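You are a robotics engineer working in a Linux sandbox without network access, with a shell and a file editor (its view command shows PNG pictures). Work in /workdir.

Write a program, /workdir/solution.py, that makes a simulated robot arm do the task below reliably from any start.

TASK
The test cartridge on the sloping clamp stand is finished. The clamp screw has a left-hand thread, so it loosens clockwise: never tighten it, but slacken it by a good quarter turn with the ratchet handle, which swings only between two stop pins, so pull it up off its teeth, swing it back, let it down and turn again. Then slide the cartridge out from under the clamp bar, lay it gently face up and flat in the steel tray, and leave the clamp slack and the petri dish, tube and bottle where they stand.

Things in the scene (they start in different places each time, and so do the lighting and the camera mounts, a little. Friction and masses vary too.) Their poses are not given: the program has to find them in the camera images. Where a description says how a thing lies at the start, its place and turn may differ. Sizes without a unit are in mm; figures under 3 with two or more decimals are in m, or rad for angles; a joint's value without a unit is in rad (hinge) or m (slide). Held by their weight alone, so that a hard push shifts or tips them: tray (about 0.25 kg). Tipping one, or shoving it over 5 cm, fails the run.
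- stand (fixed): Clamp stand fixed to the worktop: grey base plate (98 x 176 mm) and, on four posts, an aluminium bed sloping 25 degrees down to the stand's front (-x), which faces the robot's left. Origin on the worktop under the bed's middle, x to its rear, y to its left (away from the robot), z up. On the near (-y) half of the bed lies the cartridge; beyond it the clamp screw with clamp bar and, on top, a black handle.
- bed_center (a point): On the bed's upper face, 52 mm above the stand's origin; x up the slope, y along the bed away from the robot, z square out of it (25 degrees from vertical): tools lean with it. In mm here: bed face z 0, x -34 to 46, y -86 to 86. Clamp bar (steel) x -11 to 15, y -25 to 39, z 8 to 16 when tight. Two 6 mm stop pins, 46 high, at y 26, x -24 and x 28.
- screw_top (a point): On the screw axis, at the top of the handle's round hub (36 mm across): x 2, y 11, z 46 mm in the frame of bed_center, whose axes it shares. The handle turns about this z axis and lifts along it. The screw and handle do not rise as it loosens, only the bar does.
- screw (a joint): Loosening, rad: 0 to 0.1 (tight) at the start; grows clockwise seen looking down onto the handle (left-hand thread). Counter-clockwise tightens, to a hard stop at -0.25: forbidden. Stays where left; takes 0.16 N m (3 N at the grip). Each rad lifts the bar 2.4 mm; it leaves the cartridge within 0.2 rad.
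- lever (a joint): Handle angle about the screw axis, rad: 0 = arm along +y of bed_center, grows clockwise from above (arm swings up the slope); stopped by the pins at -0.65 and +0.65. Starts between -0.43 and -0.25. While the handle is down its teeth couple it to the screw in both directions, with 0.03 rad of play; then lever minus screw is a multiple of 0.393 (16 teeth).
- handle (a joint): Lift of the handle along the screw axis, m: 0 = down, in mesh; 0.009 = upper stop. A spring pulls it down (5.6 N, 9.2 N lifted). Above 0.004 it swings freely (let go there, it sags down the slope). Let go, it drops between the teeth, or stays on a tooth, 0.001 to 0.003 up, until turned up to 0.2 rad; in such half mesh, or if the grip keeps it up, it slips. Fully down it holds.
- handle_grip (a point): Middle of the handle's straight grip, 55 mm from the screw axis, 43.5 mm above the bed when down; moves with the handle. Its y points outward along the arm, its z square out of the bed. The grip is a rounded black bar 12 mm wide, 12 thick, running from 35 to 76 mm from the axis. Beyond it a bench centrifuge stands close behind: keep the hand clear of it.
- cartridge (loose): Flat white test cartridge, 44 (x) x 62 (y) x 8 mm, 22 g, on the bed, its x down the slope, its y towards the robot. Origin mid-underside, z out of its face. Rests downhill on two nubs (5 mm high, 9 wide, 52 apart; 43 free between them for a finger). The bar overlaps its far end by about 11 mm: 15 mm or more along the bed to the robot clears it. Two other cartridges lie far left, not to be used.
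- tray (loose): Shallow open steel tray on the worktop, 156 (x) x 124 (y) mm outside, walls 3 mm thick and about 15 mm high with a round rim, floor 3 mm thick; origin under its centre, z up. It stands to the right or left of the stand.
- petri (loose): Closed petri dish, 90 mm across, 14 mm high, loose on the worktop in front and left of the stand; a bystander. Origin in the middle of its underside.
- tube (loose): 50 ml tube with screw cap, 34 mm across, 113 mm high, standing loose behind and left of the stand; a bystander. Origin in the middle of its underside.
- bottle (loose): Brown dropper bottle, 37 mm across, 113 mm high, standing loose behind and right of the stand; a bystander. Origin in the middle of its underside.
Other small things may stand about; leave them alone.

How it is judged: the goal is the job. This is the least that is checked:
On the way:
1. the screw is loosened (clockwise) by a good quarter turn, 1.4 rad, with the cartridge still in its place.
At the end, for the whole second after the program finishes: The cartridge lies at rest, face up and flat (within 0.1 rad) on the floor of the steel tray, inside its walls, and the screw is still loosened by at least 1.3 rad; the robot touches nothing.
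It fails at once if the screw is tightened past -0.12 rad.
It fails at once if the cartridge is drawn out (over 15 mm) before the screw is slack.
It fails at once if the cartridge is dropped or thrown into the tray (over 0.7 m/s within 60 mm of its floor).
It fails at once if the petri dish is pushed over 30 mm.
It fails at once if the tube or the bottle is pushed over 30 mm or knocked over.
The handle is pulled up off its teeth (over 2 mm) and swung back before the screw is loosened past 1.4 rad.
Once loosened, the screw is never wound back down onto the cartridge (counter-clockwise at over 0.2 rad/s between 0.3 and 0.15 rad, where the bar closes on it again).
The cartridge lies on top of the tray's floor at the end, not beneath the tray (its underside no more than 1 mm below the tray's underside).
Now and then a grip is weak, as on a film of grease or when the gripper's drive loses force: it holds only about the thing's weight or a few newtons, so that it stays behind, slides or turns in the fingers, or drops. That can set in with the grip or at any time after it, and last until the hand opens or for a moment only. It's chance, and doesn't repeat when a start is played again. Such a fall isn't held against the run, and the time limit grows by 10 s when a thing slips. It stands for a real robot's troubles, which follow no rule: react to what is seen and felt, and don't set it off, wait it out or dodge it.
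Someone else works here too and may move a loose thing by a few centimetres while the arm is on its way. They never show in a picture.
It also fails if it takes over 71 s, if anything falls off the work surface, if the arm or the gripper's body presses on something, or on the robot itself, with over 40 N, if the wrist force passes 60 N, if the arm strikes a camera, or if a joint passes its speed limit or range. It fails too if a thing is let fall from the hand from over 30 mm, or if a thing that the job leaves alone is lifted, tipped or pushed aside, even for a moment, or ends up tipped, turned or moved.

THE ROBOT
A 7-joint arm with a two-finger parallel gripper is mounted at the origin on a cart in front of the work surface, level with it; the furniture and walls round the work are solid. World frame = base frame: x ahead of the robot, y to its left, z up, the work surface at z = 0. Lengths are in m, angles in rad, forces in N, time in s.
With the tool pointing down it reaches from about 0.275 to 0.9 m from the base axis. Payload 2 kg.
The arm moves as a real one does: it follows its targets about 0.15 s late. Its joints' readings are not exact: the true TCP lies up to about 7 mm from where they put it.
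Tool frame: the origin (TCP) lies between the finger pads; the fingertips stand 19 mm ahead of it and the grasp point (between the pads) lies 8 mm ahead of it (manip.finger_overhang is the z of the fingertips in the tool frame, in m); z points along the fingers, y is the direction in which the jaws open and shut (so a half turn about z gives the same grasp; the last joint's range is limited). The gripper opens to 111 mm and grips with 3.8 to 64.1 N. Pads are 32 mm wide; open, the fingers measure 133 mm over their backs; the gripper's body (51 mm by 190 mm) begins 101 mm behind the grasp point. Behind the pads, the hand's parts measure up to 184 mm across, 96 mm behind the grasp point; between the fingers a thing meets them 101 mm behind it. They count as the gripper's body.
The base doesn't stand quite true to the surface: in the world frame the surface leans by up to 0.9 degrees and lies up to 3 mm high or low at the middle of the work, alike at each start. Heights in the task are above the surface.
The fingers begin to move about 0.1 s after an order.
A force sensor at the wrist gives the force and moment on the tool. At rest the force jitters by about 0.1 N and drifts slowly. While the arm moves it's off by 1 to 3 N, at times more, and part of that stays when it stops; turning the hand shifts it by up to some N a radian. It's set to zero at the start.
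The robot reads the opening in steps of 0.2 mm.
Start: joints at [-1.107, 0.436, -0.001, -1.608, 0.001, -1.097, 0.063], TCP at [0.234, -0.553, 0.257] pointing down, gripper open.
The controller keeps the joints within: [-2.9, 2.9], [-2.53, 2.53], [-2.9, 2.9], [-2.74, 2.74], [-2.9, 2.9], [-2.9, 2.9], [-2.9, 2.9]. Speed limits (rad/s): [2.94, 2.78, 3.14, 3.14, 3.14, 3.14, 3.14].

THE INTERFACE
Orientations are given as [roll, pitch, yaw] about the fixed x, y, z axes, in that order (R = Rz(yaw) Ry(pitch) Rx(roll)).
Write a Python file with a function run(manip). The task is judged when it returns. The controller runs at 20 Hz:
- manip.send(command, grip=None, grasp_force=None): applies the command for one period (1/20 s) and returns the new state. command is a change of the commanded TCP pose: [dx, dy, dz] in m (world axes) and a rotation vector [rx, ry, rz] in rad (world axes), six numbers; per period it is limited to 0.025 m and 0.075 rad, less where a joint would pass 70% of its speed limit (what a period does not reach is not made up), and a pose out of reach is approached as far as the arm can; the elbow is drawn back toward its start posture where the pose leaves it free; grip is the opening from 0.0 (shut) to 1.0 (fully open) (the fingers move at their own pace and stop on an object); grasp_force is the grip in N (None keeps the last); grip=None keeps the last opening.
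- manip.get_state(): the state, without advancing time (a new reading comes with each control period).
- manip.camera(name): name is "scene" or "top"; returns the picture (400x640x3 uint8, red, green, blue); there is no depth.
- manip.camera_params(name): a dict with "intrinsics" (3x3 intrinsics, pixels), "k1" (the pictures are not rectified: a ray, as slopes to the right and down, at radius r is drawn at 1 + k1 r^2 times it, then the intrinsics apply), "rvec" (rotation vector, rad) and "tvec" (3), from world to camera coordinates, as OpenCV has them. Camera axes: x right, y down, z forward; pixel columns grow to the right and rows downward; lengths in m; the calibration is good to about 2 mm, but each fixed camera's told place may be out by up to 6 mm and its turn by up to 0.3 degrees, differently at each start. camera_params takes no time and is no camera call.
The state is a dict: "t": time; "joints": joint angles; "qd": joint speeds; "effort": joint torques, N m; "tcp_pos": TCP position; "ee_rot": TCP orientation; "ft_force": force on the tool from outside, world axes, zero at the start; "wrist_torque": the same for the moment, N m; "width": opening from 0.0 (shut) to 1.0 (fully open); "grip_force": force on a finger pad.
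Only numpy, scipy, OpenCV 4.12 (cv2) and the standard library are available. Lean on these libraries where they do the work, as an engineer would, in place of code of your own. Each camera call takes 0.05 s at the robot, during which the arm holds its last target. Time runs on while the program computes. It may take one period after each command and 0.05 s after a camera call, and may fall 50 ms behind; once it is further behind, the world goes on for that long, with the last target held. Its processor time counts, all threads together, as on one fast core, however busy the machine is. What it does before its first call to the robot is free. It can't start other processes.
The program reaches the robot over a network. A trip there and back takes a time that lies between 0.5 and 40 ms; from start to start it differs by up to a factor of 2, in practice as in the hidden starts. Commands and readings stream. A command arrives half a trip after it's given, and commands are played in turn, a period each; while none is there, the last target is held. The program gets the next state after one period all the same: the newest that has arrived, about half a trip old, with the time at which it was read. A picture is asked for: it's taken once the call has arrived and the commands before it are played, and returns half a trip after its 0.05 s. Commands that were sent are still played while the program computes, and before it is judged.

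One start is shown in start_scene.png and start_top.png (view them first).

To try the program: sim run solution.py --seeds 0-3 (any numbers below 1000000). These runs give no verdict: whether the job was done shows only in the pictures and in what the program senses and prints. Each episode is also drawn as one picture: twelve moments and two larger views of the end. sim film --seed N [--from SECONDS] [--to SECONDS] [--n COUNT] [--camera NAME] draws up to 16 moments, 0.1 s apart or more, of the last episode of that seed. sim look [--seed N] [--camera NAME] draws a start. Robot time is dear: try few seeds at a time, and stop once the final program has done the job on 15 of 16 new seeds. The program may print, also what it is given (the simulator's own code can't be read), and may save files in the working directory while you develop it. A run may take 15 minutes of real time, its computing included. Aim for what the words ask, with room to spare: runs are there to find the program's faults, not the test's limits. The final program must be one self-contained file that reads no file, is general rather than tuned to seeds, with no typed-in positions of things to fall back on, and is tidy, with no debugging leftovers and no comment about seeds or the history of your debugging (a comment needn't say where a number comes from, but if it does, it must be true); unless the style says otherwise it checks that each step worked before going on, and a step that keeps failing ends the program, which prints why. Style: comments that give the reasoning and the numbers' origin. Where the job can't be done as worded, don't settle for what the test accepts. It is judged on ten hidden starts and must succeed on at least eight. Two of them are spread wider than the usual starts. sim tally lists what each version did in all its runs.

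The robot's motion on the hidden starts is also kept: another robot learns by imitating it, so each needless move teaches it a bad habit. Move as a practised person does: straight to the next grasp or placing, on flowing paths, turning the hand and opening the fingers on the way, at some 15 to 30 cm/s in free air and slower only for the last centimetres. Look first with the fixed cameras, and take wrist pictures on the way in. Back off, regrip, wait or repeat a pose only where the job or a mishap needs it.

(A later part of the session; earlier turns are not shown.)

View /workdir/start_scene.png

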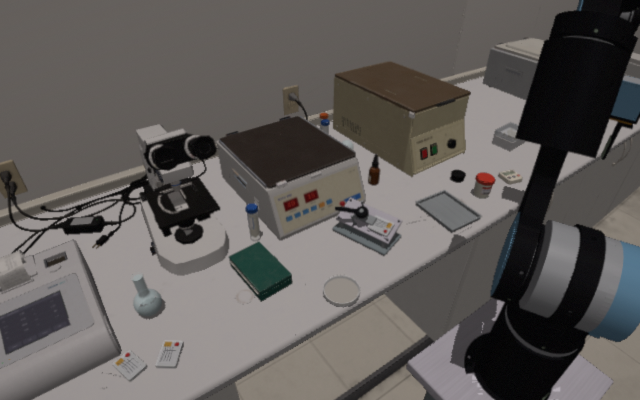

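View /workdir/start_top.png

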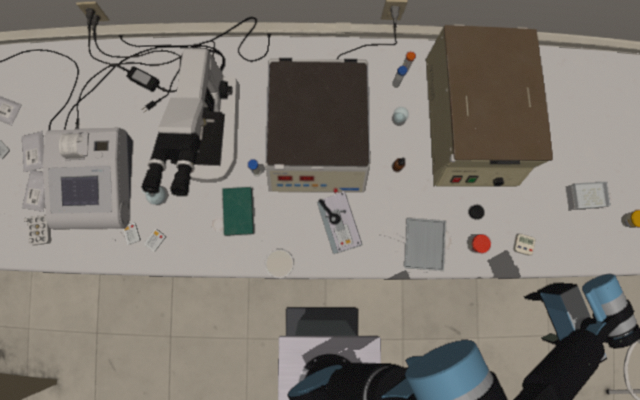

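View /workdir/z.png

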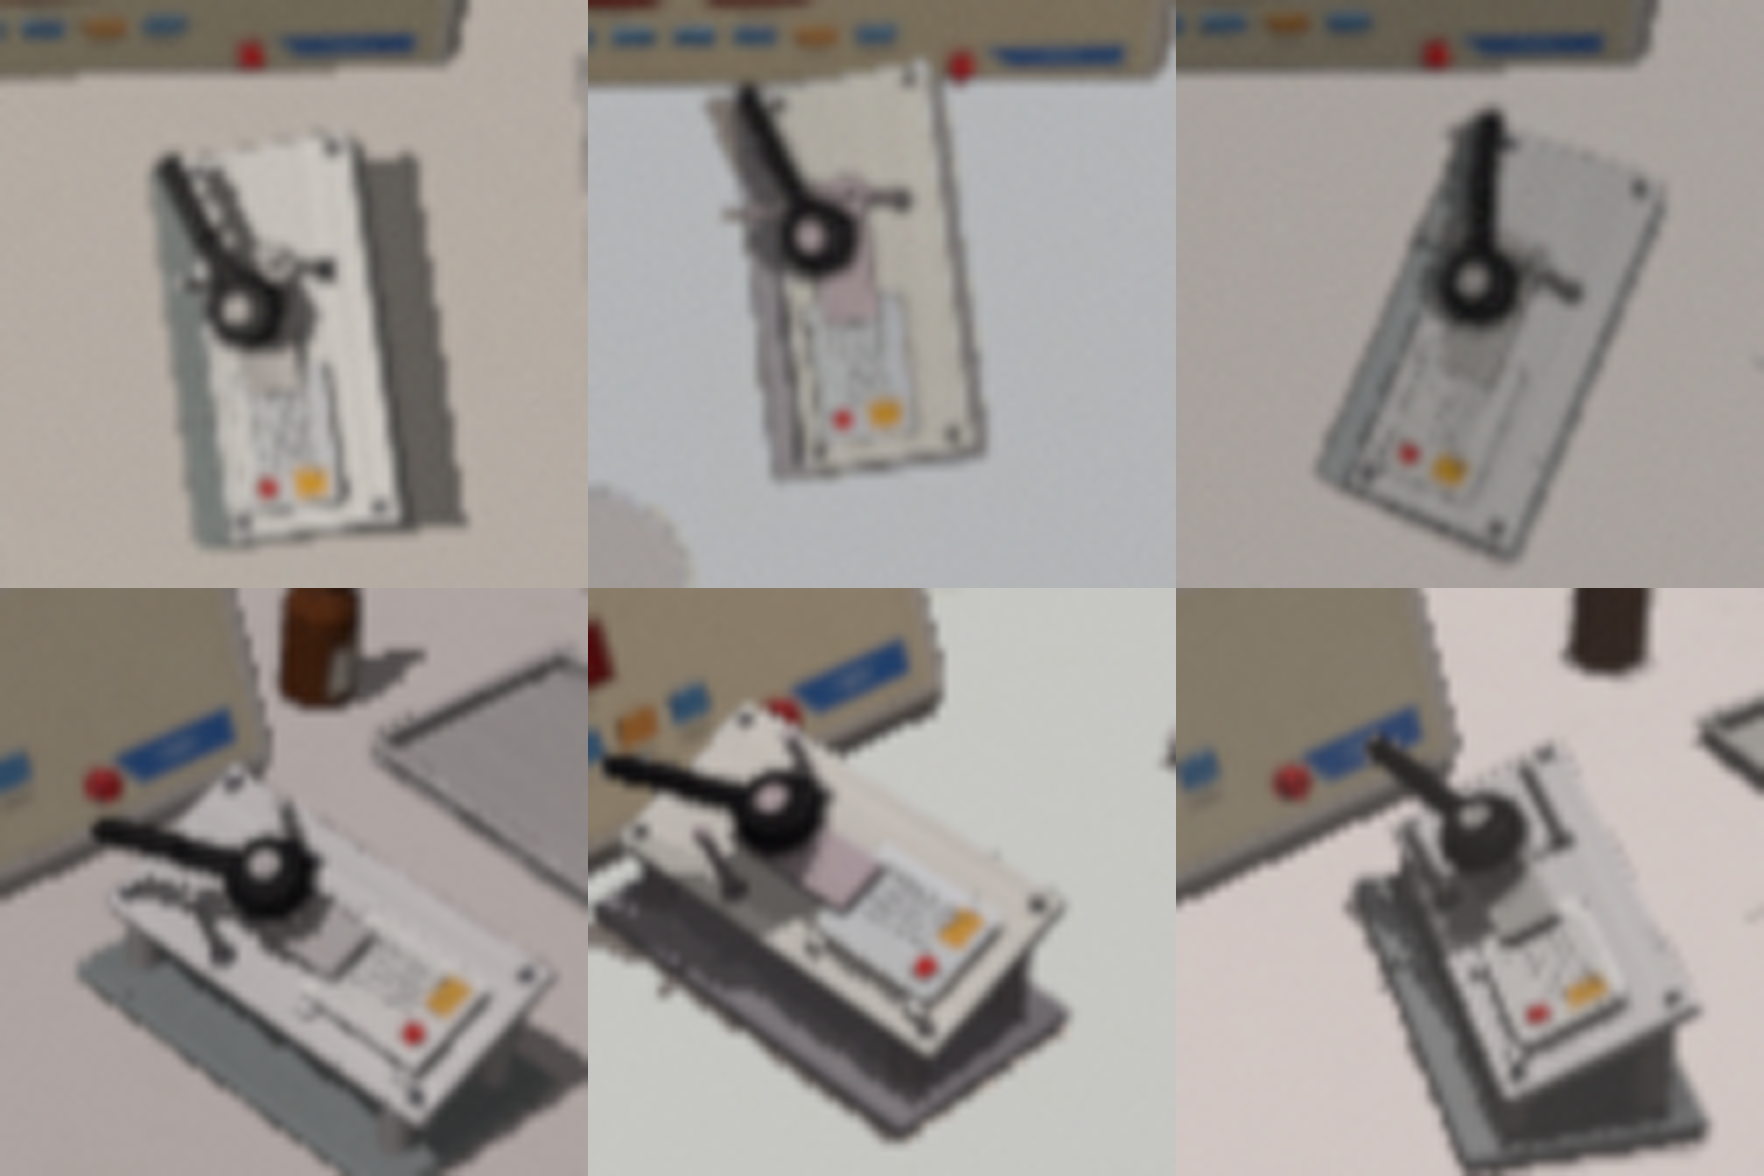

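```bash
cd /workdir; cat > vis0.py <<'E'
import pickle,cv2,numpy as np,glob
class Cam:
    def __init__(s,p):
        s.K=np.array(p['intrinsics']);s.k1=p['k1'];s.R=cv2.Rodrigues(np.array(p['rvec']))[0];s.t=np.array(p['tvec']);s.c=-s.R.T@s.t
    def px(s,X):
        q=np.asarray(X)@s.R.T+s.t; n=q[...,:2]/q[...,2:]
        n=n*(1+s.k1*(n*n).sum(-1,keepdims=True))
        return n*s.K[0,0]+s.K[:2,2]
    def ray(s,uv):
        n=cv2.undistortPoints(np.array([[uv]],float),s.K,np.array([s.k1,0,0,0])).ravel()
        return s.R.T@np.r_[n,1]
    def samp(s,im,X):
        return cv2.remap(im,s.px(X).astype(np.float32),None,cv2.INTER_LINEAR)
def load(i):
    d=pickle.load(open('data/cap_%02d.pkl'%i,'rb'))
    return {c:(Cam(d[c+'_p']),d[c][0]) for c in('top','scene')}
if __name__=='__main__':
  x,y=np.meshgrid(np.arange(.85,.3,-.003),np.arange(.6,-.6,-.003),indexing='ij')
  G=np.stack([x,y,0*x+.008],-1)
  for c in ('top','scene'):
    T=[load(i)[c][0].samp(load(i)[c][1],G)[...,::-1] for i in range(16)]
    cv2.imwrite('m_%s.png'%c,np.vstack([np.hstack(T[i:i+4]) for i in range(0,16,4)]))
  T=[]
  for i in (0,4):
    v=load(i); T.append(np.hstack([cv2.resize(v['top'][1][30:290,160:560,::-1],None,fx=2.4,fy=2.4,interpolation=cv2.INTER_CUBIC),cv2.resize(v['scene'][1][50:310,130:530,::-1],None,fx=2.4,fy=2.4,interpolation=cv2.INTER_CUBIC)]))
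  cv2.imwrite('z.png',np.vstack(T))
E
python3 vis0.py
```

View /workdir/m_top.png

View /workdir/z.png

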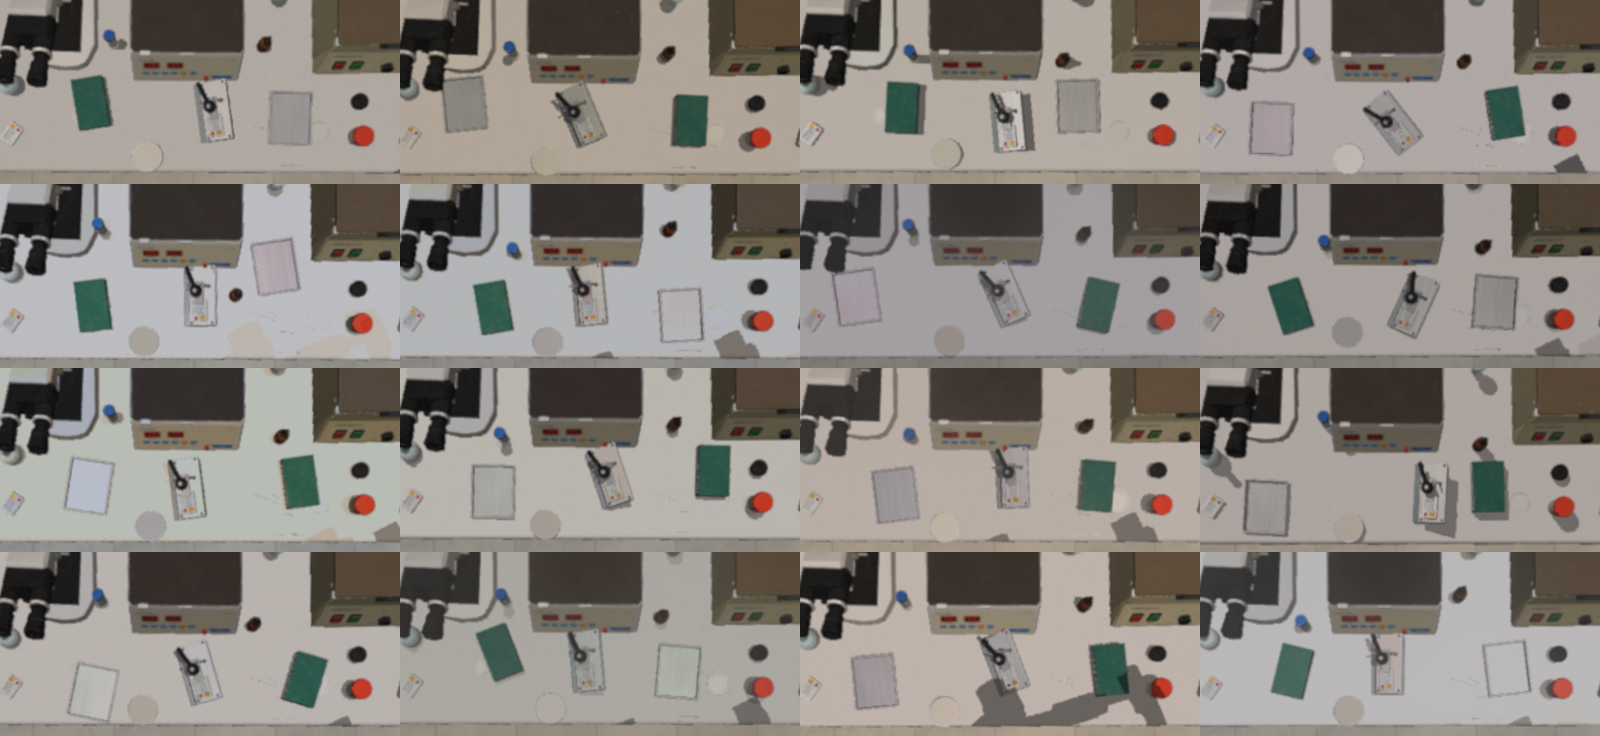

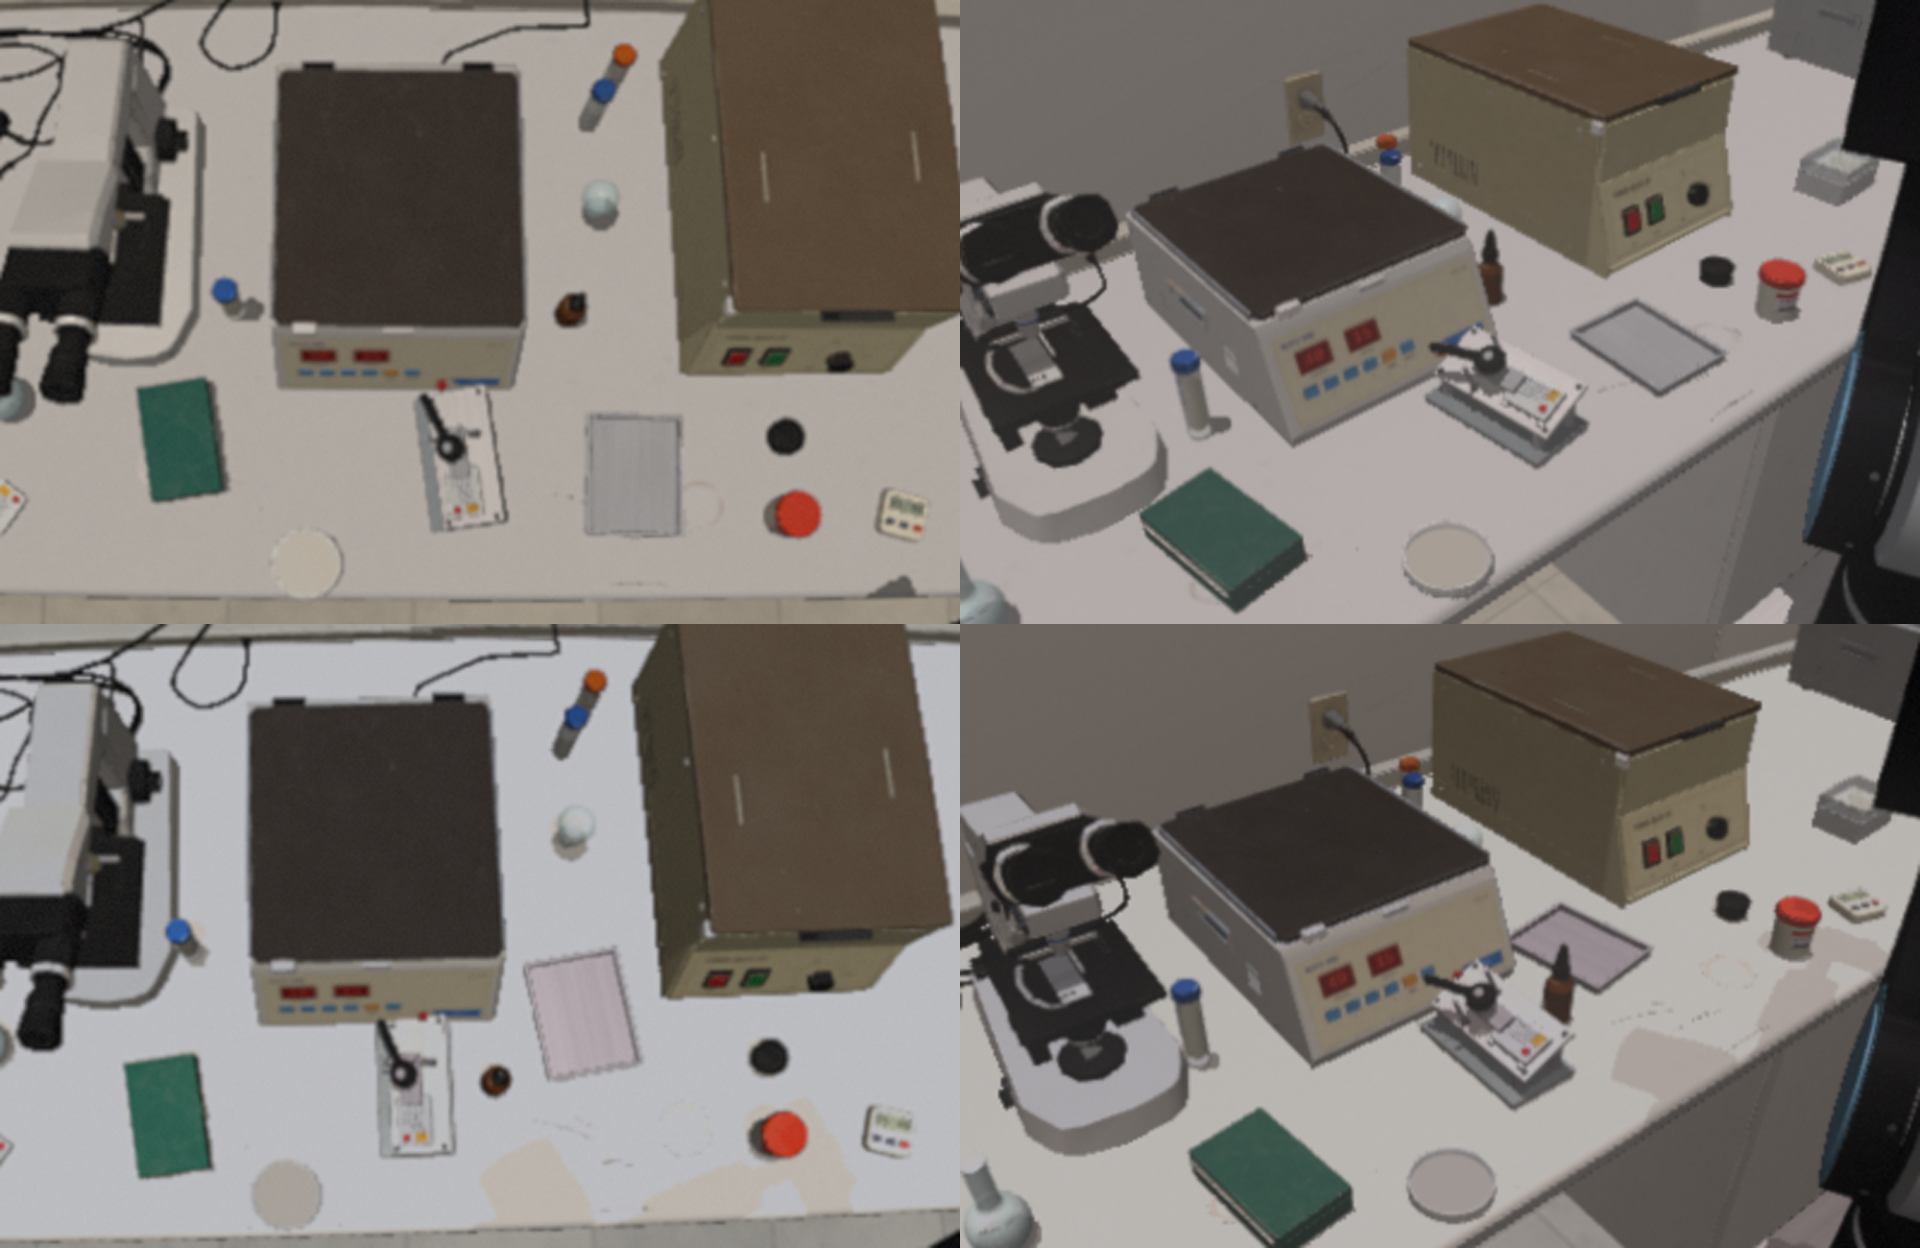

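```bash
cd /workdir; cat > tri.py <<'E'
from vis0 import *
v=load(0)
def tri(a,b):
    a=((a[0]+.5)/2.4-.5+160,(a[1]+.5)/2.4-.5+30); b=((b[0]-960+.5)/2.4-.5+130,(b[1]+.5)/2.4-.5+50)
    A=np.zeros((3,3));B=np.zeros(3)
    for c,u in ((v['top'][0],a),(v['scene'][0],b)):
        d=c.ray(u);d/=np.linalg.norm(d);M=np.eye(3)-np.outer(d,d);A+=M;B+=M@c.c
    X=np.linalg.solve(A,B);return X.round(3),np.round(v['top'][0].px(X)-a,1)
for n,a,b in [('cf top L',(275,325),(1268,318)),('cf top R',(524,325),(1467,232)),('cf bot L',(277,387),(1294,440)),('inc top',(730,305),(1598,127)),('inc bot',(682,372),(1606,272)),('eyepiece R',(62,388),(1090,226)),('tube',(225,290),(1185,358)),('jar',(798,514),(1782,272)),('hub',(448,447),(1491,355)),('orange',(473,509),(1552,395)),('red',(457,511),(1542,408))]:
    print(n,*tri(a,b))
for i in (0,6,11,14):
  for c in('top','scene'):
    cam,im=load(i)[c]
    f=im.astype(float); o=(np.minimum(f[...,0],f[...,1]*1.3)-f[...,2])/(f.sum(-1)/3+20)
    print(i,c,np.median(im[200:260,250:400].reshape(-1,3),0))
E
python3 tri.py
```

```text
cf top L [0.658 0.182 0.159] [2.6 1.8]
cf top R [ 0.663 -0.111  0.15 ] [0.9 0.8]
cf bot L [0.607 0.194 0.024] [1.5 1.1]
inc top [ 0.672 -0.341  0.218] [1.3 1.3]
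inc bot [ 0.63  -0.341  0.013] [0.8 0.8]
eyepiece R [0.548 0.367 0.391] [2. 1.]
tube [0.718 0.256 0.105] [1.  0.6]
jar [ 0.439 -0.475  0.052] [0.8 1. ]
hub [ 0.521 -0.024  0.086] [1.3 1.2]
orange [ 0.448 -0.055  0.058] [0.6 0.6]
red [ 0.445 -0.036  0.051] [0.8 0.8]
0 top [175. 168. 161.]
0 scene [178. 171. 169.]
6 top [162. 159. 161.]
6 scene [186.  175.5 178. ]
11 top [171. 164. 159.]
11 scene [145. 136. 134.]
14 top [190. 178. 171.]
14 scene [139. 130. 120.]
```

```bash
cd /workdir; cat > v1.py <<'E'
from vis0 import *
from scipy.spatial.transform import Rotation as Rot
from scipy.optimize import least_squares
S=np.radians(25)
def bed(x,y,yaw,z=0):
    # yaw = heading of bed +y
    R=Rot.from_euler('z',yaw-np.pi/2).as_matrix()@Rot.from_euler('y',-S).as_matrix()
    return R,np.array([x,y,.052+z])
def chroma(p):
    p=p.astype(np.float32); p=p/np.median(p.reshape(-1,3),0)
    r,g,b=p[...,0],p[...,1],p[...,2]; s=(r+g+b)/3+.1
    return (r-g-1.0*np.abs(g-b))/s,(g-b)/s*(r>g)
x,y=np.meshgrid(np.arange(.35,.7,.002),np.arange(-.3,.3,.002),indexing='ij')
G=np.stack([x,y,0*x+.06],-1)
if __name__=='__main__':
  T=[]
  for i in range(16):
    cam,im=load(i)['top']; p=cam.samp(im,G); red,org=chroma(p)
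    g=p.mean(-1); g/=np.median(g)
    T.append(np.clip(np.dstack([(1-g)*255,org*400,red*400]),0,255).astype(np.uint8)[::-1,::-1])
  cv2.imwrite('z.png',cv2.resize(np.vstack([np.hstack(T[i:i+4]) for i in range(0,16,4)]),None,fx=1.5,fy=1.5))
E
python3 v1.py
```

View /workdir/z.png

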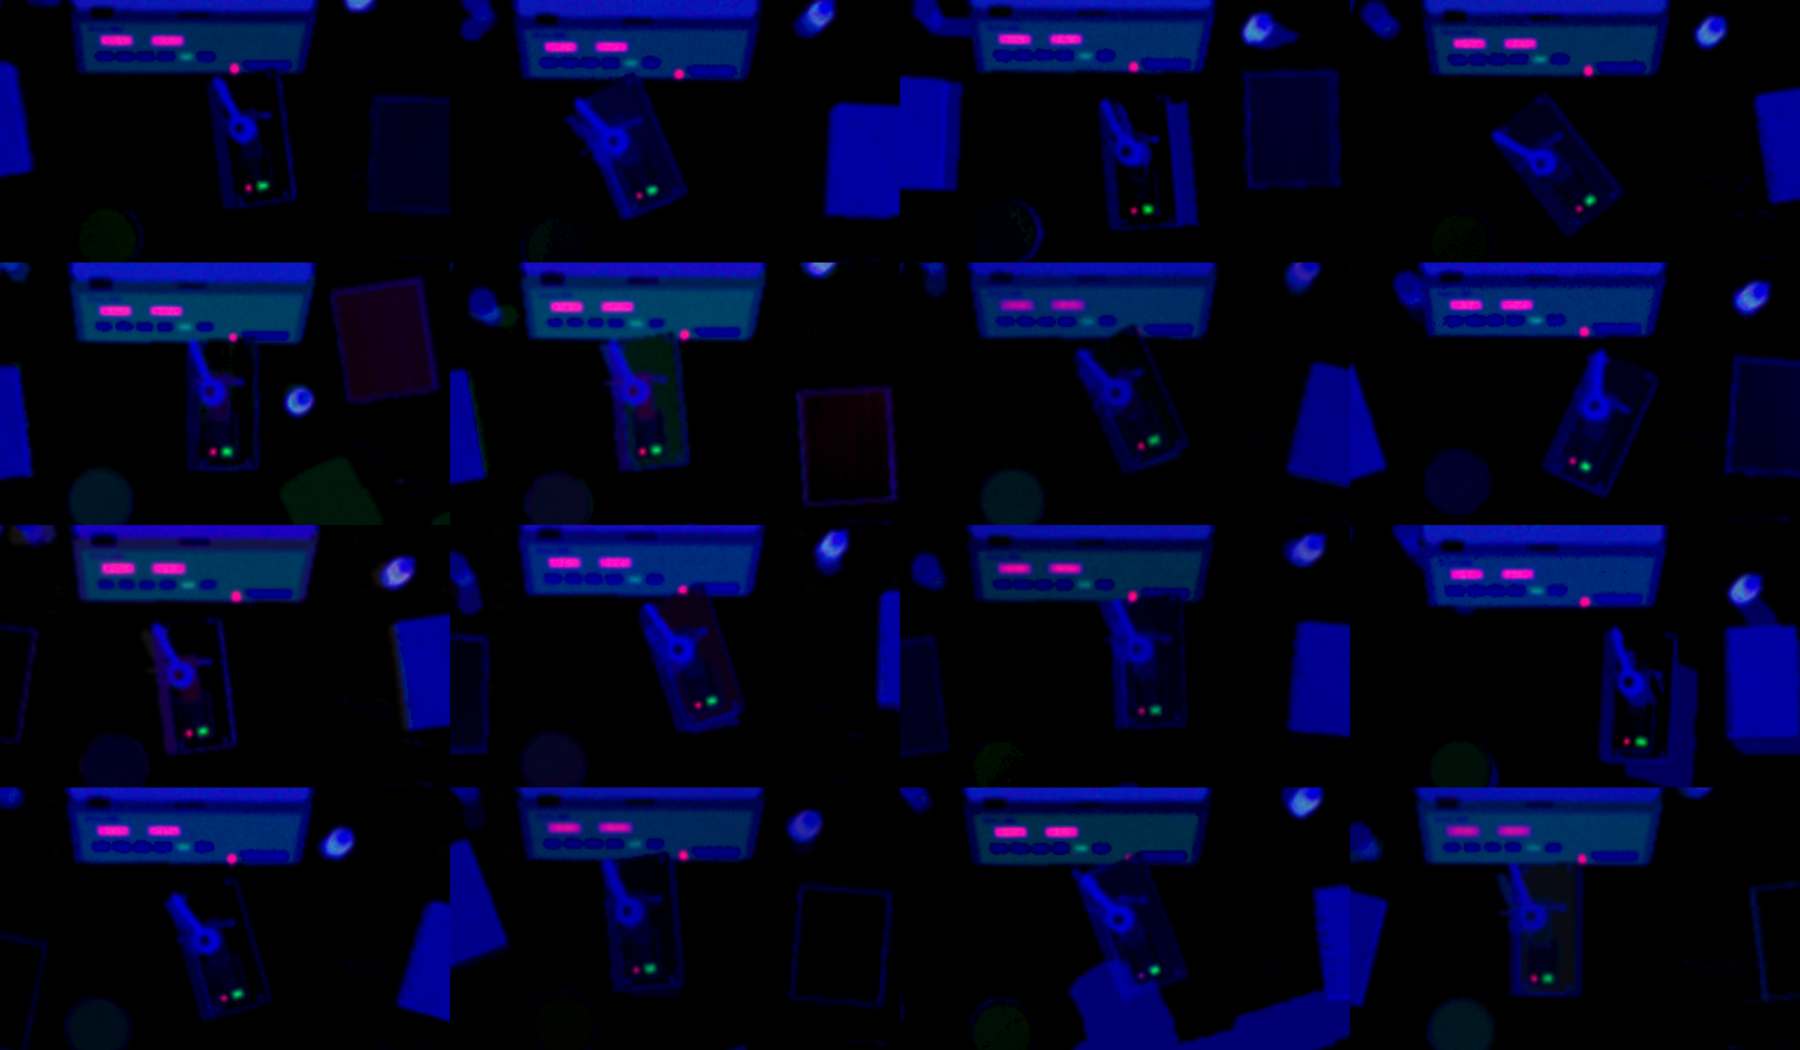

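```bash
cd /workdir; cat > vision.py <<'E'
import cv2
import numpy as np
from scipy.optimize import least_squares
from scipy.spatial.transform import Rotation

MM = 1e-3
UP = np.array([0.0, 0.0, 1.0])

# ---- The stand, in the frame of bed_center (task sheet unless noted) ----
SLOPE = np.radians(25)
BED_HEIGHT = 52 * MM
SCREW_TOP = np.array([2, 11, 46]) * MM
GRIP_HEIGHT = 43.5 * MM
# Landmarks the sheet does not give, triangulated from pictures of the stand.
CAP = np.array([2, 11, 48]) * MM                  # bright screw cap in the hub
BOLTS = np.array([[-27, -78, 0], [39, -78, 0], [-27, 78, 0], [39, 78, 0]]) * MM
RED_ON_BED = np.array([-8, -66, 8]) * MM          # the clamped cartridge's marks
ORANGE_ON_BED = np.array([12, -66, 8]) * MM

TRAY_SIZE = np.array([156, 124]) * MM


class Failure(Exception):
    """A step that cannot be made to work; the message says why."""


def unit(v):
    return v / np.linalg.norm(v)


def turn(axis, angle):
    return Rotation.from_rotvec(np.asarray(axis) * angle).as_matrix()


def wrap(angle, period=2 * np.pi):
    return (angle + period / 2) % period - period / 2


def plane_grid(centre, ex, ey, half_x, half_y, step):
    """World points on a plane; the first index runs along ex, the second along ey."""
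    a = np.arange(-round(half_x / step), round(half_x / step) + 1) * step
    b = np.arange(-round(half_y / step), round(half_y / step) + 1) * step
    return centre + a[:, None, None] * ex + b[None, :, None] * ey


def level_grid(centre, half_x, half_y, step, yaw=0.0):
    axes = turn(UP, yaw)
    return plane_grid(np.asarray(centre), axes[:, 0], axes[:, 1], half_x, half_y, step)


class View:
    """One picture with its calibration."""

    def __init__(self, image, params):
        self.K = np.asarray(params["intrinsics"], float)
        self.k1 = params["k1"]
        self.R = Rotation.from_rotvec(params["rvec"]).as_matrix()
        self.t = np.asarray(params["tvec"], float)
        self.eye = -self.R.T @ self.t
        self.image = image.astype(np.float32)

    def project(self, points):
        q = points @ self.R.T + self.t
        x, y = q[..., 0] / q[..., 2], q[..., 1] / q[..., 2]
        bend = 1 + self.k1 * (x * x + y * y)
        return np.stack([self.K[0, 0] * x * bend + self.K[0, 2],
                         self.K[1, 1] * y * bend + self.K[1, 2]], -1)

    def sample(self, points):
        """Colours at a grid of world points, scaled so that their median is white:
        worktop, bed and tray are all near grey, so this takes out the lighting."""
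        patch = cv2.remap(self.image, self.project(points).astype(np.float32), None,
                          cv2.INTER_LINEAR, borderMode=cv2.BORDER_REPLICATE)
        return patch / (np.median(patch[::3, ::3].reshape(-1, 3), axis=0) + 1)

    def at_height(self, point, z):
        """Where the line of sight through a point meets the level plane z."""
        ray = point - self.eye
        return self.eye + ray * (z - self.eye[2]) / ray[2]


def grey(patch):
    return (patch[..., 0] + patch[..., 1] + patch[..., 2]) / 3


def redness(patch):
    r, g, b = cv2.split(patch)
    return (r - g - np.abs(g - b)) / (grey(patch) + 0.1)


def orangeness(patch):
    r, g, b = cv2.split(patch)
    return (np.minimum(r, g) - b) / (grey(patch) + 0.1)


def spots(response, step, size):
    """Difference of Gaussians: strong where a spot of about this radius stands out."""
    sigma = 0.6 * size / step
    return (cv2.GaussianBlur(response, (0, 0), sigma)
            - cv2.GaussianBlur(response, (0, 0), 2.5 * sigma))


def peaks(response, grid, least):
    top = (response == cv2.dilate(response, np.ones((7, 7), np.uint8))) & (response > least)
    return list(zip(grid[top], response[top]))


def find_marks(view, grid, step):
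    """Red dot and orange label pairs of cartridges: (strength, red, orange), best first."""
    patch = view.sample(grid)
    reds = peaks(spots(redness(patch), step, 4 * MM), grid, 0.05)
    oranges = peaks(spots(orangeness(patch), step, 5 * MM), grid, 0.10)
    pairs = [(a * b, red, orange) for red, a in reds for orange, b in oranges
             if 13 * MM < np.linalg.norm(red - orange) < 25 * MM]
    return sorted(pairs, key=lambda pair: -pair[0])


def refine_spot(view, point, axes, response, size, reach):
    """The spot nearest a predicted place, in the plane of axes x and y, and its strength."""
    step = 0.5 * MM
    half = reach + 2.5 * size
    grid = plane_grid(point, axes[:, 0], axes[:, 1], half, half, step)
    score = spots(response(view.sample(grid)), step, size)
    score[np.linalg.norm(grid - point, axis=-1) > reach] = 0
    best = np.unravel_index(np.argmax(score), score.shape)
    weight = np.clip(score - 0.6 * score[best], 0, None)
    weight[np.linalg.norm(grid - grid[best], axis=-1) > 1.5 * size] = 0
    if weight.sum() <= 0:
        return point, 0.0
    return np.tensordot(weight, grid, 2) / weight.sum(), float(score[best])


class Bed:
    """The frame of bed_center. Yaw 0: its y axis points straight away from the robot."""

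    def __init__(self, origin, yaw):
        self.origin = np.array(origin, float)
        self.yaw = yaw
        self.R = turn(UP, yaw - np.pi / 2) @ turn([0, 1, 0], -SLOPE)
        self.normal = self.R[:, 2]

    def world(self, local):
        return self.origin + np.asarray(local) @ self.R.T

    def local(self, point):
        return (point - self.origin) @ self.R

    def radial(self, lever):
        return self.R @ [np.sin(lever), np.cos(lever), 0]

    def tangent(self, lever):
        """The way the grip moves when it loosens the screw."""
        return self.R @ [np.cos(lever), -np.sin(lever), 0]


def hub_response(view, grid, step):
    """Strong at a black ring with a bright middle: the handle's hub and the screw cap."""
    light = np.minimum(grey(view.sample(grid)), 1.0)
    n = round(26 * MM / step)
    radius = np.hypot(*np.mgrid[-n:n + 1, -n:n + 1]) * step / MM
    middle, ring, outside = radius < 4, (radius > 9) & (radius < 15), (radius > 22) & (radius < 26)
    kernel = 0.5 * middle / middle.sum() + 0.5 * outside / outside.sum() - ring / ring.sum()
    return cv2.filter2D(light, -1, kernel.astype(np.float32))


def rough_bed(top):
    """The stand is the one place where a cartridge's marks lie beside a hub."""
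    step = 2 * MM
    grid = level_grid([0.55, 0.0, 0.06], 0.25, 0.45, step)    # the worktop within reach
    best = None
    for _, red, orange in find_marks(top, grid, step)[:8]:
        across = orange - red
        guess = Bed([0, 0, BED_HEIGHT], np.arctan2(across[1], across[0]) + np.pi / 2)
        middle = (RED_ON_BED + ORANGE_ON_BED) / 2
        marks = top.at_height((red + orange) / 2, guess.world(middle)[2])
        near = level_grid(marks + guess.R @ (CAP - middle), 55 * MM, 55 * MM, step)
        score = hub_response(top, near, step)[12:-12, 12:-12]
        at = np.unravel_index(np.argmax(score), score.shape)
        if best is None or score[at] > best[0]:
            best = score[at], marks, near[12:-12, 12:-12][at], middle
    if best is None or best[0] < 0.15:
        raise Failure("no clamp stand with a cartridge is in view")
    _, marks, cap, middle = best
    seen, model = cap - marks, Bed([0, 0, 0], 0.0).R @ (CAP - middle)
    yaw = wrap(np.arctan2(seen[1], seen[0]) - np.arctan2(model[1], model[0]))
    origin = cap - Bed([0, 0, 0], yaw).R @ CAP
    return Bed([origin[0], origin[1], BED_HEIGHT], yaw)


def darkness(patch):
    return -grey(patch)


def fit_bed(view, bed):
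    """The bed's place and yaw as this one camera sees them."""
    # The other camera's estimate may be some 15 mm off here: lock on to the orange label first.
    label, strength = refine_spot(view, bed.world(ORANGE_ON_BED), bed.R, orangeness, 5 * MM, 25 * MM)
    if strength < 0.08:
        return None
    label = view.at_height(label, bed.world(ORANGE_ON_BED)[2])
    bed = Bed(bed.origin + label - bed.world(ORANGE_ON_BED), bed.yaw)
    landmarks = [(ORANGE_ON_BED, orangeness, 5 * MM), (RED_ON_BED, redness, 4 * MM), (CAP, grey, 5 * MM)]
    landmarks += [(bolt, darkness, 3 * MM) for bolt in BOLTS]
    for reach in (7 * MM, 4 * MM):
        model, pixels = [], []
        for local, response, size in landmarks:
            spot, strength = refine_spot(view, bed.world(local), bed.R, response, size, reach)
            if strength > 0.02:
                model.append(local)
                pixels.append(view.project(spot))
        if len(model) < 3:
            return None

        def misfit(q):
            return (view.project(Bed([q[0], q[1], BED_HEIGHT], q[2]).world(model)) - pixels).ravel()

        # Cauchy loss: a shadow or the handle may have spoilt a bolt.
        q = least_squares(misfit, [*bed.origin[:2], bed.yaw], loss="cauchy", f_scale=0.4,
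                          x_scale=[1, 1, 10], max_nfev=12).x
        bed = Bed([q[0], q[1], BED_HEIGHT], q[2])
    bed.dbg = (model, pixels, misfit(q))
    return bed


def fit_lever(view, bed):
    """The handle's angle: the direction from the screw in which a 12 mm black bar lies."""
    angles = np.arange(-1.0, 1.0, 0.005)
    radii = np.arange(38, 72, 2) * MM
    local = np.stack([SCREW_TOP[0] + np.outer(np.sin(angles), radii),
                      SCREW_TOP[1] + np.outer(np.cos(angles), radii),
                      np.full((len(angles), len(radii)), GRIP_HEIGHT)], -1)
    light = grey(view.sample(bed.world(local))).mean(axis=1)
    darkest = np.argmin(light)
    # Only the core counts, because shadows next to the bar are nearly as dark.
    weight = np.clip(light[darkest] + 0.15 - light, 0, None) * (np.abs(angles - angles[darkest]) < 0.15)
    return float(weight @ angles / weight.sum())
E
cat > t1.py <<'E'
from vision import *
import pickle,time
def load(i):
    d=pickle.load(open('data/cap_%02d.pkl'%i,'rb'))
    return [View(d[c][0],d[c+'_p']) for c in('top','scene')]
if __name__=='__main__':
  np.set_printoptions(precision=1,suppress=True,linewidth=200)
  obs=[];x0=[]
  for i in range(16):
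    V=load(i);t=time.process_time();b=rough_bed(V[0]);t1=time.process_time();B=[fit_bed(v,b) for v in V];L=[fit_lever(v,b) for v,b in zip(V,B)]
    print(i,B[0].origin*1e3,(B[1].origin-B[0].origin)*1e3,np.degrees([b.yaw,B[0].yaw,B[1].yaw]),'%.3f %.3f'%tuple(L),[(len(b.dbg[0]),round(np.median(abs(b.dbg[2])),2)) for b in B],'%.3f %.3f'%(t1-t,time.process_time()-t1))
    M=np.vstack([ORANGE_ON_BED,RED_ON_BED,CAP,BOLTS])
    for c in(0,1):
        for m,p in zip(*B[c].dbg[:2]): obs.append((i,c,np.argmin(abs(M-m).sum(1)),p,V[c]))
    x0.append([*B[0].origin[:2],*B[1].origin[:2],B[0].yaw])
  def f(q):
    Mq=q[:21].reshape(7,3);P=q[21:].reshape(-1,5)
    bs={(i,c):Bed([P[i,2*c],P[i,2*c+1],BED_HEIGHT],P[i,4]) for i in range(16) for c in(0,1)}
    r=[v.project(bs[i,c].world(Mq[k]))-p for i,c,k,p,v in obs]
    return np.r_[np.ravel(r),(Mq[2,:2]-CAP[:2])*1e4,(Mq[3,0]-Mq[5,0])*1e4,(Mq[4,0]-Mq[6,0])*1e4,(Mq[:2,2]-.0083)*1e4]
  s=least_squares(f,np.r_[M.ravel(),np.ravel(x0)],loss='soft_l1',f_scale=.2,max_nfev=30)
  print(s.x[:21].reshape(7,3)*1e3)
  r=f(s.x)[:-6].reshape(-1,2)
  for k in range(7): print(k,[np.round(np.percentile(np.linalg.norm(r[[j for j,o in enumerate(obs) if o[2]==k and o[1]==c]],axis=1),[50,90])*10) for c in (0,1)])
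E
export OMP_NUM_THREADS=1; python3 t1.py
```

```text
0 [514.9 -35.7  52. ] [-10.7  -2.1   0. ] [3.9 7.1 5.8] -0.297 -0.371 [(7, np.float64(0.16)), (7, np.float64(0.27))] 0.027 0.040
1 [503.6  61.1  52. ] [ 2.6 -2.2  0. ] [20.1 22.2 22.8] -0.361 -0.344 [(7, np.float64(0.15)), (7, np.float64(0.22))] 0.021 0.037
2 [484.4 -19.6  52. ] [-11.6  10.3   0. ] [2.9 4.1 4.8] -0.380 -0.361 [(7, np.float64(0.13)), (7, np.float64(0.33))] 0.020 0.040
3 [480.   24.1  52. ] [1.4 7.7 0. ] [34.8 36.8 38.2] -0.394 -0.352 [(7, np.float64(0.19)), (7, np.float64(0.16))] 0.020 0.040
4 [512.4   2.7  52. ] [ 5.  -0.2  0. ] [-1.4 -0.7  0.7] -0.384 -0.351 [(7, np.float64(0.11)), (7, np.float64(0.29))] 0.019 0.039
5 [514.   36.9  52. ] [5.4 1.3 0. ] [3.3 5.1 6. ] -0.348 -0.335 [(7, np.float64(0.1)), (7, np.float64(0.21))] 0.021 0.038
6 [518.2  -6.9  52. ] [5.3 2.7 0. ] [21.5 23.7 23.9] -0.297 -0.302 [(7, np.float64(0.22)), (7, np.float64(0.27))] 0.016 0.043
7 [489. -35.  52.] [-10.8   4.3   0. ] [-25.7 -23.9 -25. ] -0.310 -0.343 [(7, np.float64(0.27)), (7, np.float64(0.31))] 0.020 0.039
8 [487.3  44.   52. ] [ 7.8 -1.3  0. ] [5.4 7.4 7.8] -0.300 -0.320 [(7, np.float64(0.2)), (7, np.float64(0.21))] 0.017 0.035
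9 [523.9 -22.3  52. ] [-11.9   1.7   0. ] [15.9 18.6 18.2] -0.296 -0.332 [(7, np.float64(0.3)), (7, np.float64(0.29))] 0.019 0.036
10 [518.5 -33.4  52. ] [-1.1  1.4  0. ] [0.  1.1 2.3] -0.427 -0.373 [(7, np.float64(0.2)), (7, np.float64(0.18))] 0.013 0.035
11 [474.5 -84.5  52. ] [2.3 1.7 0. ] [-5.6 -2.6 -2.9] -0.296 -0.342 [(7, np.float64(0.19)), (7, np.float64(0.39))] 0.019 0.036
12 [485.5   8.   52. ] [-1.3 -5.2  0. ] [13.2 16.1 16.8] -0.332 -0.301 [(7, np.float64(0.16)), (7, np.float64(0.09))] 0.021 0.035
13 [521.   45.3  52. ] [-5.4 -4.3  0. ] [2.5 5.1 5.4] -0.320 -0.325 [(7, np.float64(0.23)), (7, np.float64(0.29))] 0.017 0.037
14 [514.9 -12.6  52. ] [-0.5  2.9  0. ] [17.5 18.4 21.1] -0.423 -0.297 [(6, np.float64(0.14)), (7, np.float64(0.2))] 0.020 0.036
15 [511.5  40.9  52. ] [-7.6 -2.3  0. ] [-4.5 -1.3 -1. ] -0.388 -0.382 [(7, np.float64(0.15)), (7, np.float64(0.25))] 0.015 0.035
[[ 10.9 -66.3   8.3]
 [ -9.1 -65.8   8.3]
 [  2.   11.   44.7]
 [-26.1 -78.3   0.3]
 [ 37.5 -79.3  -0.7]
 [-26.1  77.8  -0.1]
 [ 37.5  78.2  -2. ]]
0 [array([2., 3.]), array([2., 4.])]
1 [array([2., 4.]), array([2., 4.])]
2 [array([1., 2.]), array([1., 2.])]
3 [array([2., 4.]), array([2., 3.])]
4 [array([2., 3.]), array([2., 2.])]
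5 [array([ 6., 11.]), array([2., 5.])]
6 [array([2., 3.]), array([2., 4.])]
```

```bash
cd /workdir; python3 - <<'E'
s=open('vision.py').read()
s=s.replace("[2, 11, 48]) * MM ","[2, 11, 45]) * MM ").replace("[[-27, -78, 0], [39, -78, 0], [-27, 78, 0], [39, 78, 0]]","[[-26, -78, 0], [38, -78, 0], [-26, 78, 0], [38, 78, 0]]").replace("[-8, -66, 8]","[-9, -66, 8]").replace("[12, -66, 8]","[11, -66, 8]")
s+='''

def rim_edges(view, grid):
    """Edge strength across the grid's two axes, capped so that no one strong edge outvotes
    three faint ones, and the picture's likeness to bare steel."""
    patch = view.sample(grid)
    light = grey(patch)
    level = np.log(light + 0.1)
    edges = [np.minimum(np.abs(cv2.Sobel(level, cv2.CV_32F, *order)) / 8, 0.04) / 0.04
             for order in ((0, 1), (1, 0))]
    r, g, b = cv2.split(patch)
    steel = (np.abs(r - g) + np.abs(g - b) < 0.3 * light) & (light > 0.35)
    return edges, steel.astype(np.float32)


def tray_scores(view, grid, step):
    """For a tray centred on each grid point: the evidence for its four sides and its floor,
    with its long side along the grid's first axis and then along the second."""
    (across_0, across_1), steel = rim_edges(view, grid)
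    scores = []
    for size in (TRAY_SIZE, TRAY_SIZE[::-1]):
        h0, h1 = np.round((size - 4 * MM) / 2 / step).astype(int)
        ends = cv2.blur(across_0, (2 * h1 - 3, 3))
        flanks = cv2.blur(across_1, (3, 2 * h0 - 3))
        sides = [np.roll(ends, h0, 0), np.roll(ends, -h0, 0), np.roll(flanks, h1, 1), np.roll(flanks, -h1, 1)]
        inner = (2 * h1 - 11, 2 * h0 - 11)
        plain = 1 - cv2.blur(np.maximum(across_0, across_1), inner)
        score = (sides[0] * sides[1] * sides[2] * sides[3]) ** 0.25 * plain * cv2.blur(steel, inner) ** 2
        score[:h0], score[-h0:], score[:, :h1], score[:, -h1:] = 0, 0, 0, 0
        scores.append(score)
    return scores
'''
open('vision.py','w').write(s)
E
export OMP_NUM_THREADS=1; python3 t1.py | cut -c1-150
cat > t2.py <<'E'
from t1 import *
np.set_printoptions(precision=3,suppress=True,linewidth=200)
T=[]
for i in range(16):
    V=load(i);out=[]
    for v in V:
        t=time.process_time();C=[]
        for yaw in np.radians(np.arange(-45,45,4)):
            g=level_grid([.55,0,.012],.55,.6,.003,yaw)
            for k,s in enumerate(tray_scores(v,g,.003)):
                s[(abs(g[...,0]-.55)>.2)|(abs(g[...,1])>.52)]=0
                for _ in range(2):
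                    a=np.unravel_index(s.argmax(),s.shape);C.append((s[a],g[a],np.degrees(yaw)+90*k));s[max(a[0]-20,0):a[0]+20,max(0,a[1]-20):a[1]+20]=0
        C.sort(key=lambda c:-c[0]);b=C[0];n=[c for c in C if np.linalg.norm(c[1]-b[1])>.06][0]
        out.append('%.2f %s %4.0f | next %.2f %s t %.2f'%(b[0],b[1][:2],b[2],n[0],n[1][:2],time.process_time()-t))
    print(i,*out)
E
python3 t2.py
```

```text
0 [515.  -35.6  52. ] [-11.6  -0.5   0. ] [5.3 7.9 7.9] -0.278 -0.313 [(7, np.float64(0.2)), (7, np.float64(0.19))] 0.023 0.034
1 [503.7  61.1  52. ] [ 3.7 -3.1  0. ] [21.3 22.8 22.7] -0.348 -0.366 [(7, np.float64(0.12)), (7, np.float64(0.15))] 0.018 0.032
2 [484.5 -19.1  52. ] [-11.9   9.2   0. ] [4.3 5.1 5.1] -0.349 -0.362 [(7, np.float64(0.09)), (7, np.float64(0.2))] 0.017 0.032
3 [480.   24.6  52. ] [2.6 6.3 0. ] [36.9 37.7 38. ] -0.368 -0.375 [(7, np.float64(0.23)), (7, np.float64(0.18))] 0.018 0.034
4 [512.5   3.   52. ] [ 5.9 -1.4  0. ] [ 0.  -0.1  0.8] -0.366 -0.366 [(7, np.float64(0.06)), (7, np.float64(0.09))] 0.015 0.030
5 [514.   36.8  52. ] [6.2 1.  0. ] [4.7 5.6 6.1] -0.339 -0.342 [(7, np.float64(0.07)), (7, np.float64(0.09))] 0.017 0.031
6 [518.3  -7.6  52. ] [6.1 2.9 0. ] [22.7 23.8 23.7] -0.308 -0.320 [(7, np.float64(0.21)), (7, np.float64(0.12))] 0.013 0.031
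7 [489.  -35.5  52. ] [-10.6   4.    0. ] [-24.3 -24.2 -24.6] -0.327 -0.348 [(7, np.float64(0.16)), (7, np.float64(0.22))] 0.017 0.031
8 [487.3  43.4  52. ] [ 8.2 -1.   0. ] [6.8 7.5 7.5] -0.307 -0.330 [(7, np.float64(0.18)), (7, np.float64(0.14))] 0.015 0.030
9 [524.  -23.1  52. ] [-11.5   2.4   0. ] [17.1 18.5 18.1] -0.310 -0.338 [(7, np.float64(0.2)), (7, np.float64(0.28))] 0.018 0.034
10 [518.5 -32.9  52. ] [-0.1  0.1  0. ] [1.4 1.9 2.4] -0.401 -0.387 [(7, np.float64(0.08)), (7, np.float64(0.1))] 0.012 0.031
11 [474.5 -85.4  52. ] [2.1 2.3 0. ] [-4.4 -2.6 -2.7] -0.314 -0.345 [(7, np.float64(0.22)), (7, np.float64(0.2))] 0.017 0.031
12 [485.4   7.4  52. ] [-0.1 -5.8  0. ] [15.2 16.3 16.6] -0.334 -0.325 [(7, np.float64(0.15)), (7, np.float64(0.18))] 0.017 0.029
13 [521.   44.5  52. ] [-5.4 -3.3  0. ] [5.3 5.1 5.3] -0.335 -0.325 [(7, np.float64(0.14)), (7, np.float64(0.15))] 0.013 0.030
14 [513.9 -10.5  52. ] [ 1.4 -0.   0. ] [19.4 21.  20.8] -0.317 -0.317 [(7, np.float64(0.09)), (7, np.float64(0.12))] 0.017 0.030
15 [511.7  40.9  52. ] [-6.9 -3.   0. ] [-1.7 -0.6 -0.6] -0.371 -0.388 [(7, np.float64(0.13)), (7, np.float64(0.12))] 0.013 0.031
[[ 10.5 -66.1   8.3]
 [ -9.4 -65.7   8.3]
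 [  2.   11.   43.9]
 [-26.1 -78.2   0.5]
 [ 37.2 -79.3  -0.6]
 [-26.1  77.8   0.2]
 [ 37.2  78.1  -1.9]]
0 [array([2., 3.]), array([2., 4.])]
1 [array([2., 5.]), array([3., 4.])]
2 [array([1., 2.]), array([1., 2.])]
3 [array([2., 4.]), array([2., 4.])]
4 [array([2., 2.]), array([1., 3.])]
5 [array([ 6., 10.]), array([2., 6.])]
6 [array([2., 3.]), array([2., 3.])]
0 0.72 [ 0.491 -0.263]   -5 | next 0.47 [0.654 0.252] t 0.31 0.92 [ 0.47  -0.263]   -1 | next 0.48 [ 0.385 -0.139] t 0.29
1 0.80 [0.534 0.403]    7 | next 0.43 [ 0.639 -0.266] t 0.27 0.86 [0.541 0.405]    3 | next 0.55 [ 0.377 -0.519] t 0.28
2 0.75 [ 0.528 -0.237]   -1 | next 0.39 [0.419 0.062] t 0.26 0.89 [ 0.516 -0.203]    3 | next 0.48 [0.749 0.308] t 0.24
3 0.84 [0.464 0.389]   -1 | next 0.51 [0.62  0.395] t 0.26 0.83 [0.461 0.398]   -1 | next 0.51 [ 0.671 -0.276] t 0.28
4 0.78 [ 0.595 -0.221]    7 | next 0.45 [0.636 0.272] t 0.24 0.74 [ 0.599 -0.22 ]   11 | next 0.50 [ 0.381 -0.517] t 0.23
5 0.85 [ 0.456 -0.241]   -1 | next 0.42 [0.623 0.395] t 0.22 0.90 [ 0.457 -0.233]    3 | next 0.69 [ 0.384 -0.519] t 0.25
6 0.84 [0.512 0.434]    7 | next 0.43 [ 0.575 -0.423] t 0.24 0.83 [0.512 0.437]    7 | next 0.57 [ 0.384 -0.517] t 0.23
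7 0.84 [ 0.498 -0.288]   -5 | next 0.43 [0.622 0.397] t 0.23 0.90 [ 0.481 -0.274]   -5 | next 0.51 [0.368 0.273] t 0.23
8 0.92 [0.5   0.336]   -9 | next 0.49 [0.635 0.269] t 0.26 0.83 [0.499 0.338]  -13 | next 0.49 [0.634 0.27 ] t 0.25
9 0.84 [0.481 0.325]   -1 | next 0.45 [0.603 0.381] t 0.24 0.89 [0.469 0.325]   -1 | next 0.57 [ 0.375 -0.517] t 0.25
10 0.71 [0.47  0.311]    7 | next 0.44 [ 0.549 -0.399] t 0.26 0.86 [0.463 0.316]    7 | next 0.44 [ 0.391 -0.505] t 0.26
11 0.84 [0.429 0.402]   -5 | next 0.46 [ 0.58  -0.147] t 0.28 0.80 [0.425 0.399]   -5 | next 0.50 [ 0.371 -0.227] t 0.29
12 0.83 [0.428 0.324]  -13 | next 0.42 [ 0.588 -0.387] t 0.28 0.82 [0.426 0.315]  -13 | next 0.60 [ 0.383 -0.51 ] t 0.29
13 0.82 [ 0.495 -0.233]   -1 | next 0.40 [0.55  0.171] t 0.29 0.91 [ 0.482 -0.223]   -5 | next 0.55 [ 0.552 -0.09 ] t 0.28
14 0.73 [0.468 0.374]    7 | next 0.48 [ 0.395 -0.002] t 0.28 0.85 [0.458 0.379]    7 | next 0.52 [ 0.393 -0.52 ] t 0.27
15 0.87 [ 0.495 -0.318]    7 | next 0.48 [0.748 0.518] t 0.29 0.88 [ 0.488 -0.31 ]    7 | next 0.45 [ 0.371 -0.431] t 0.29
```

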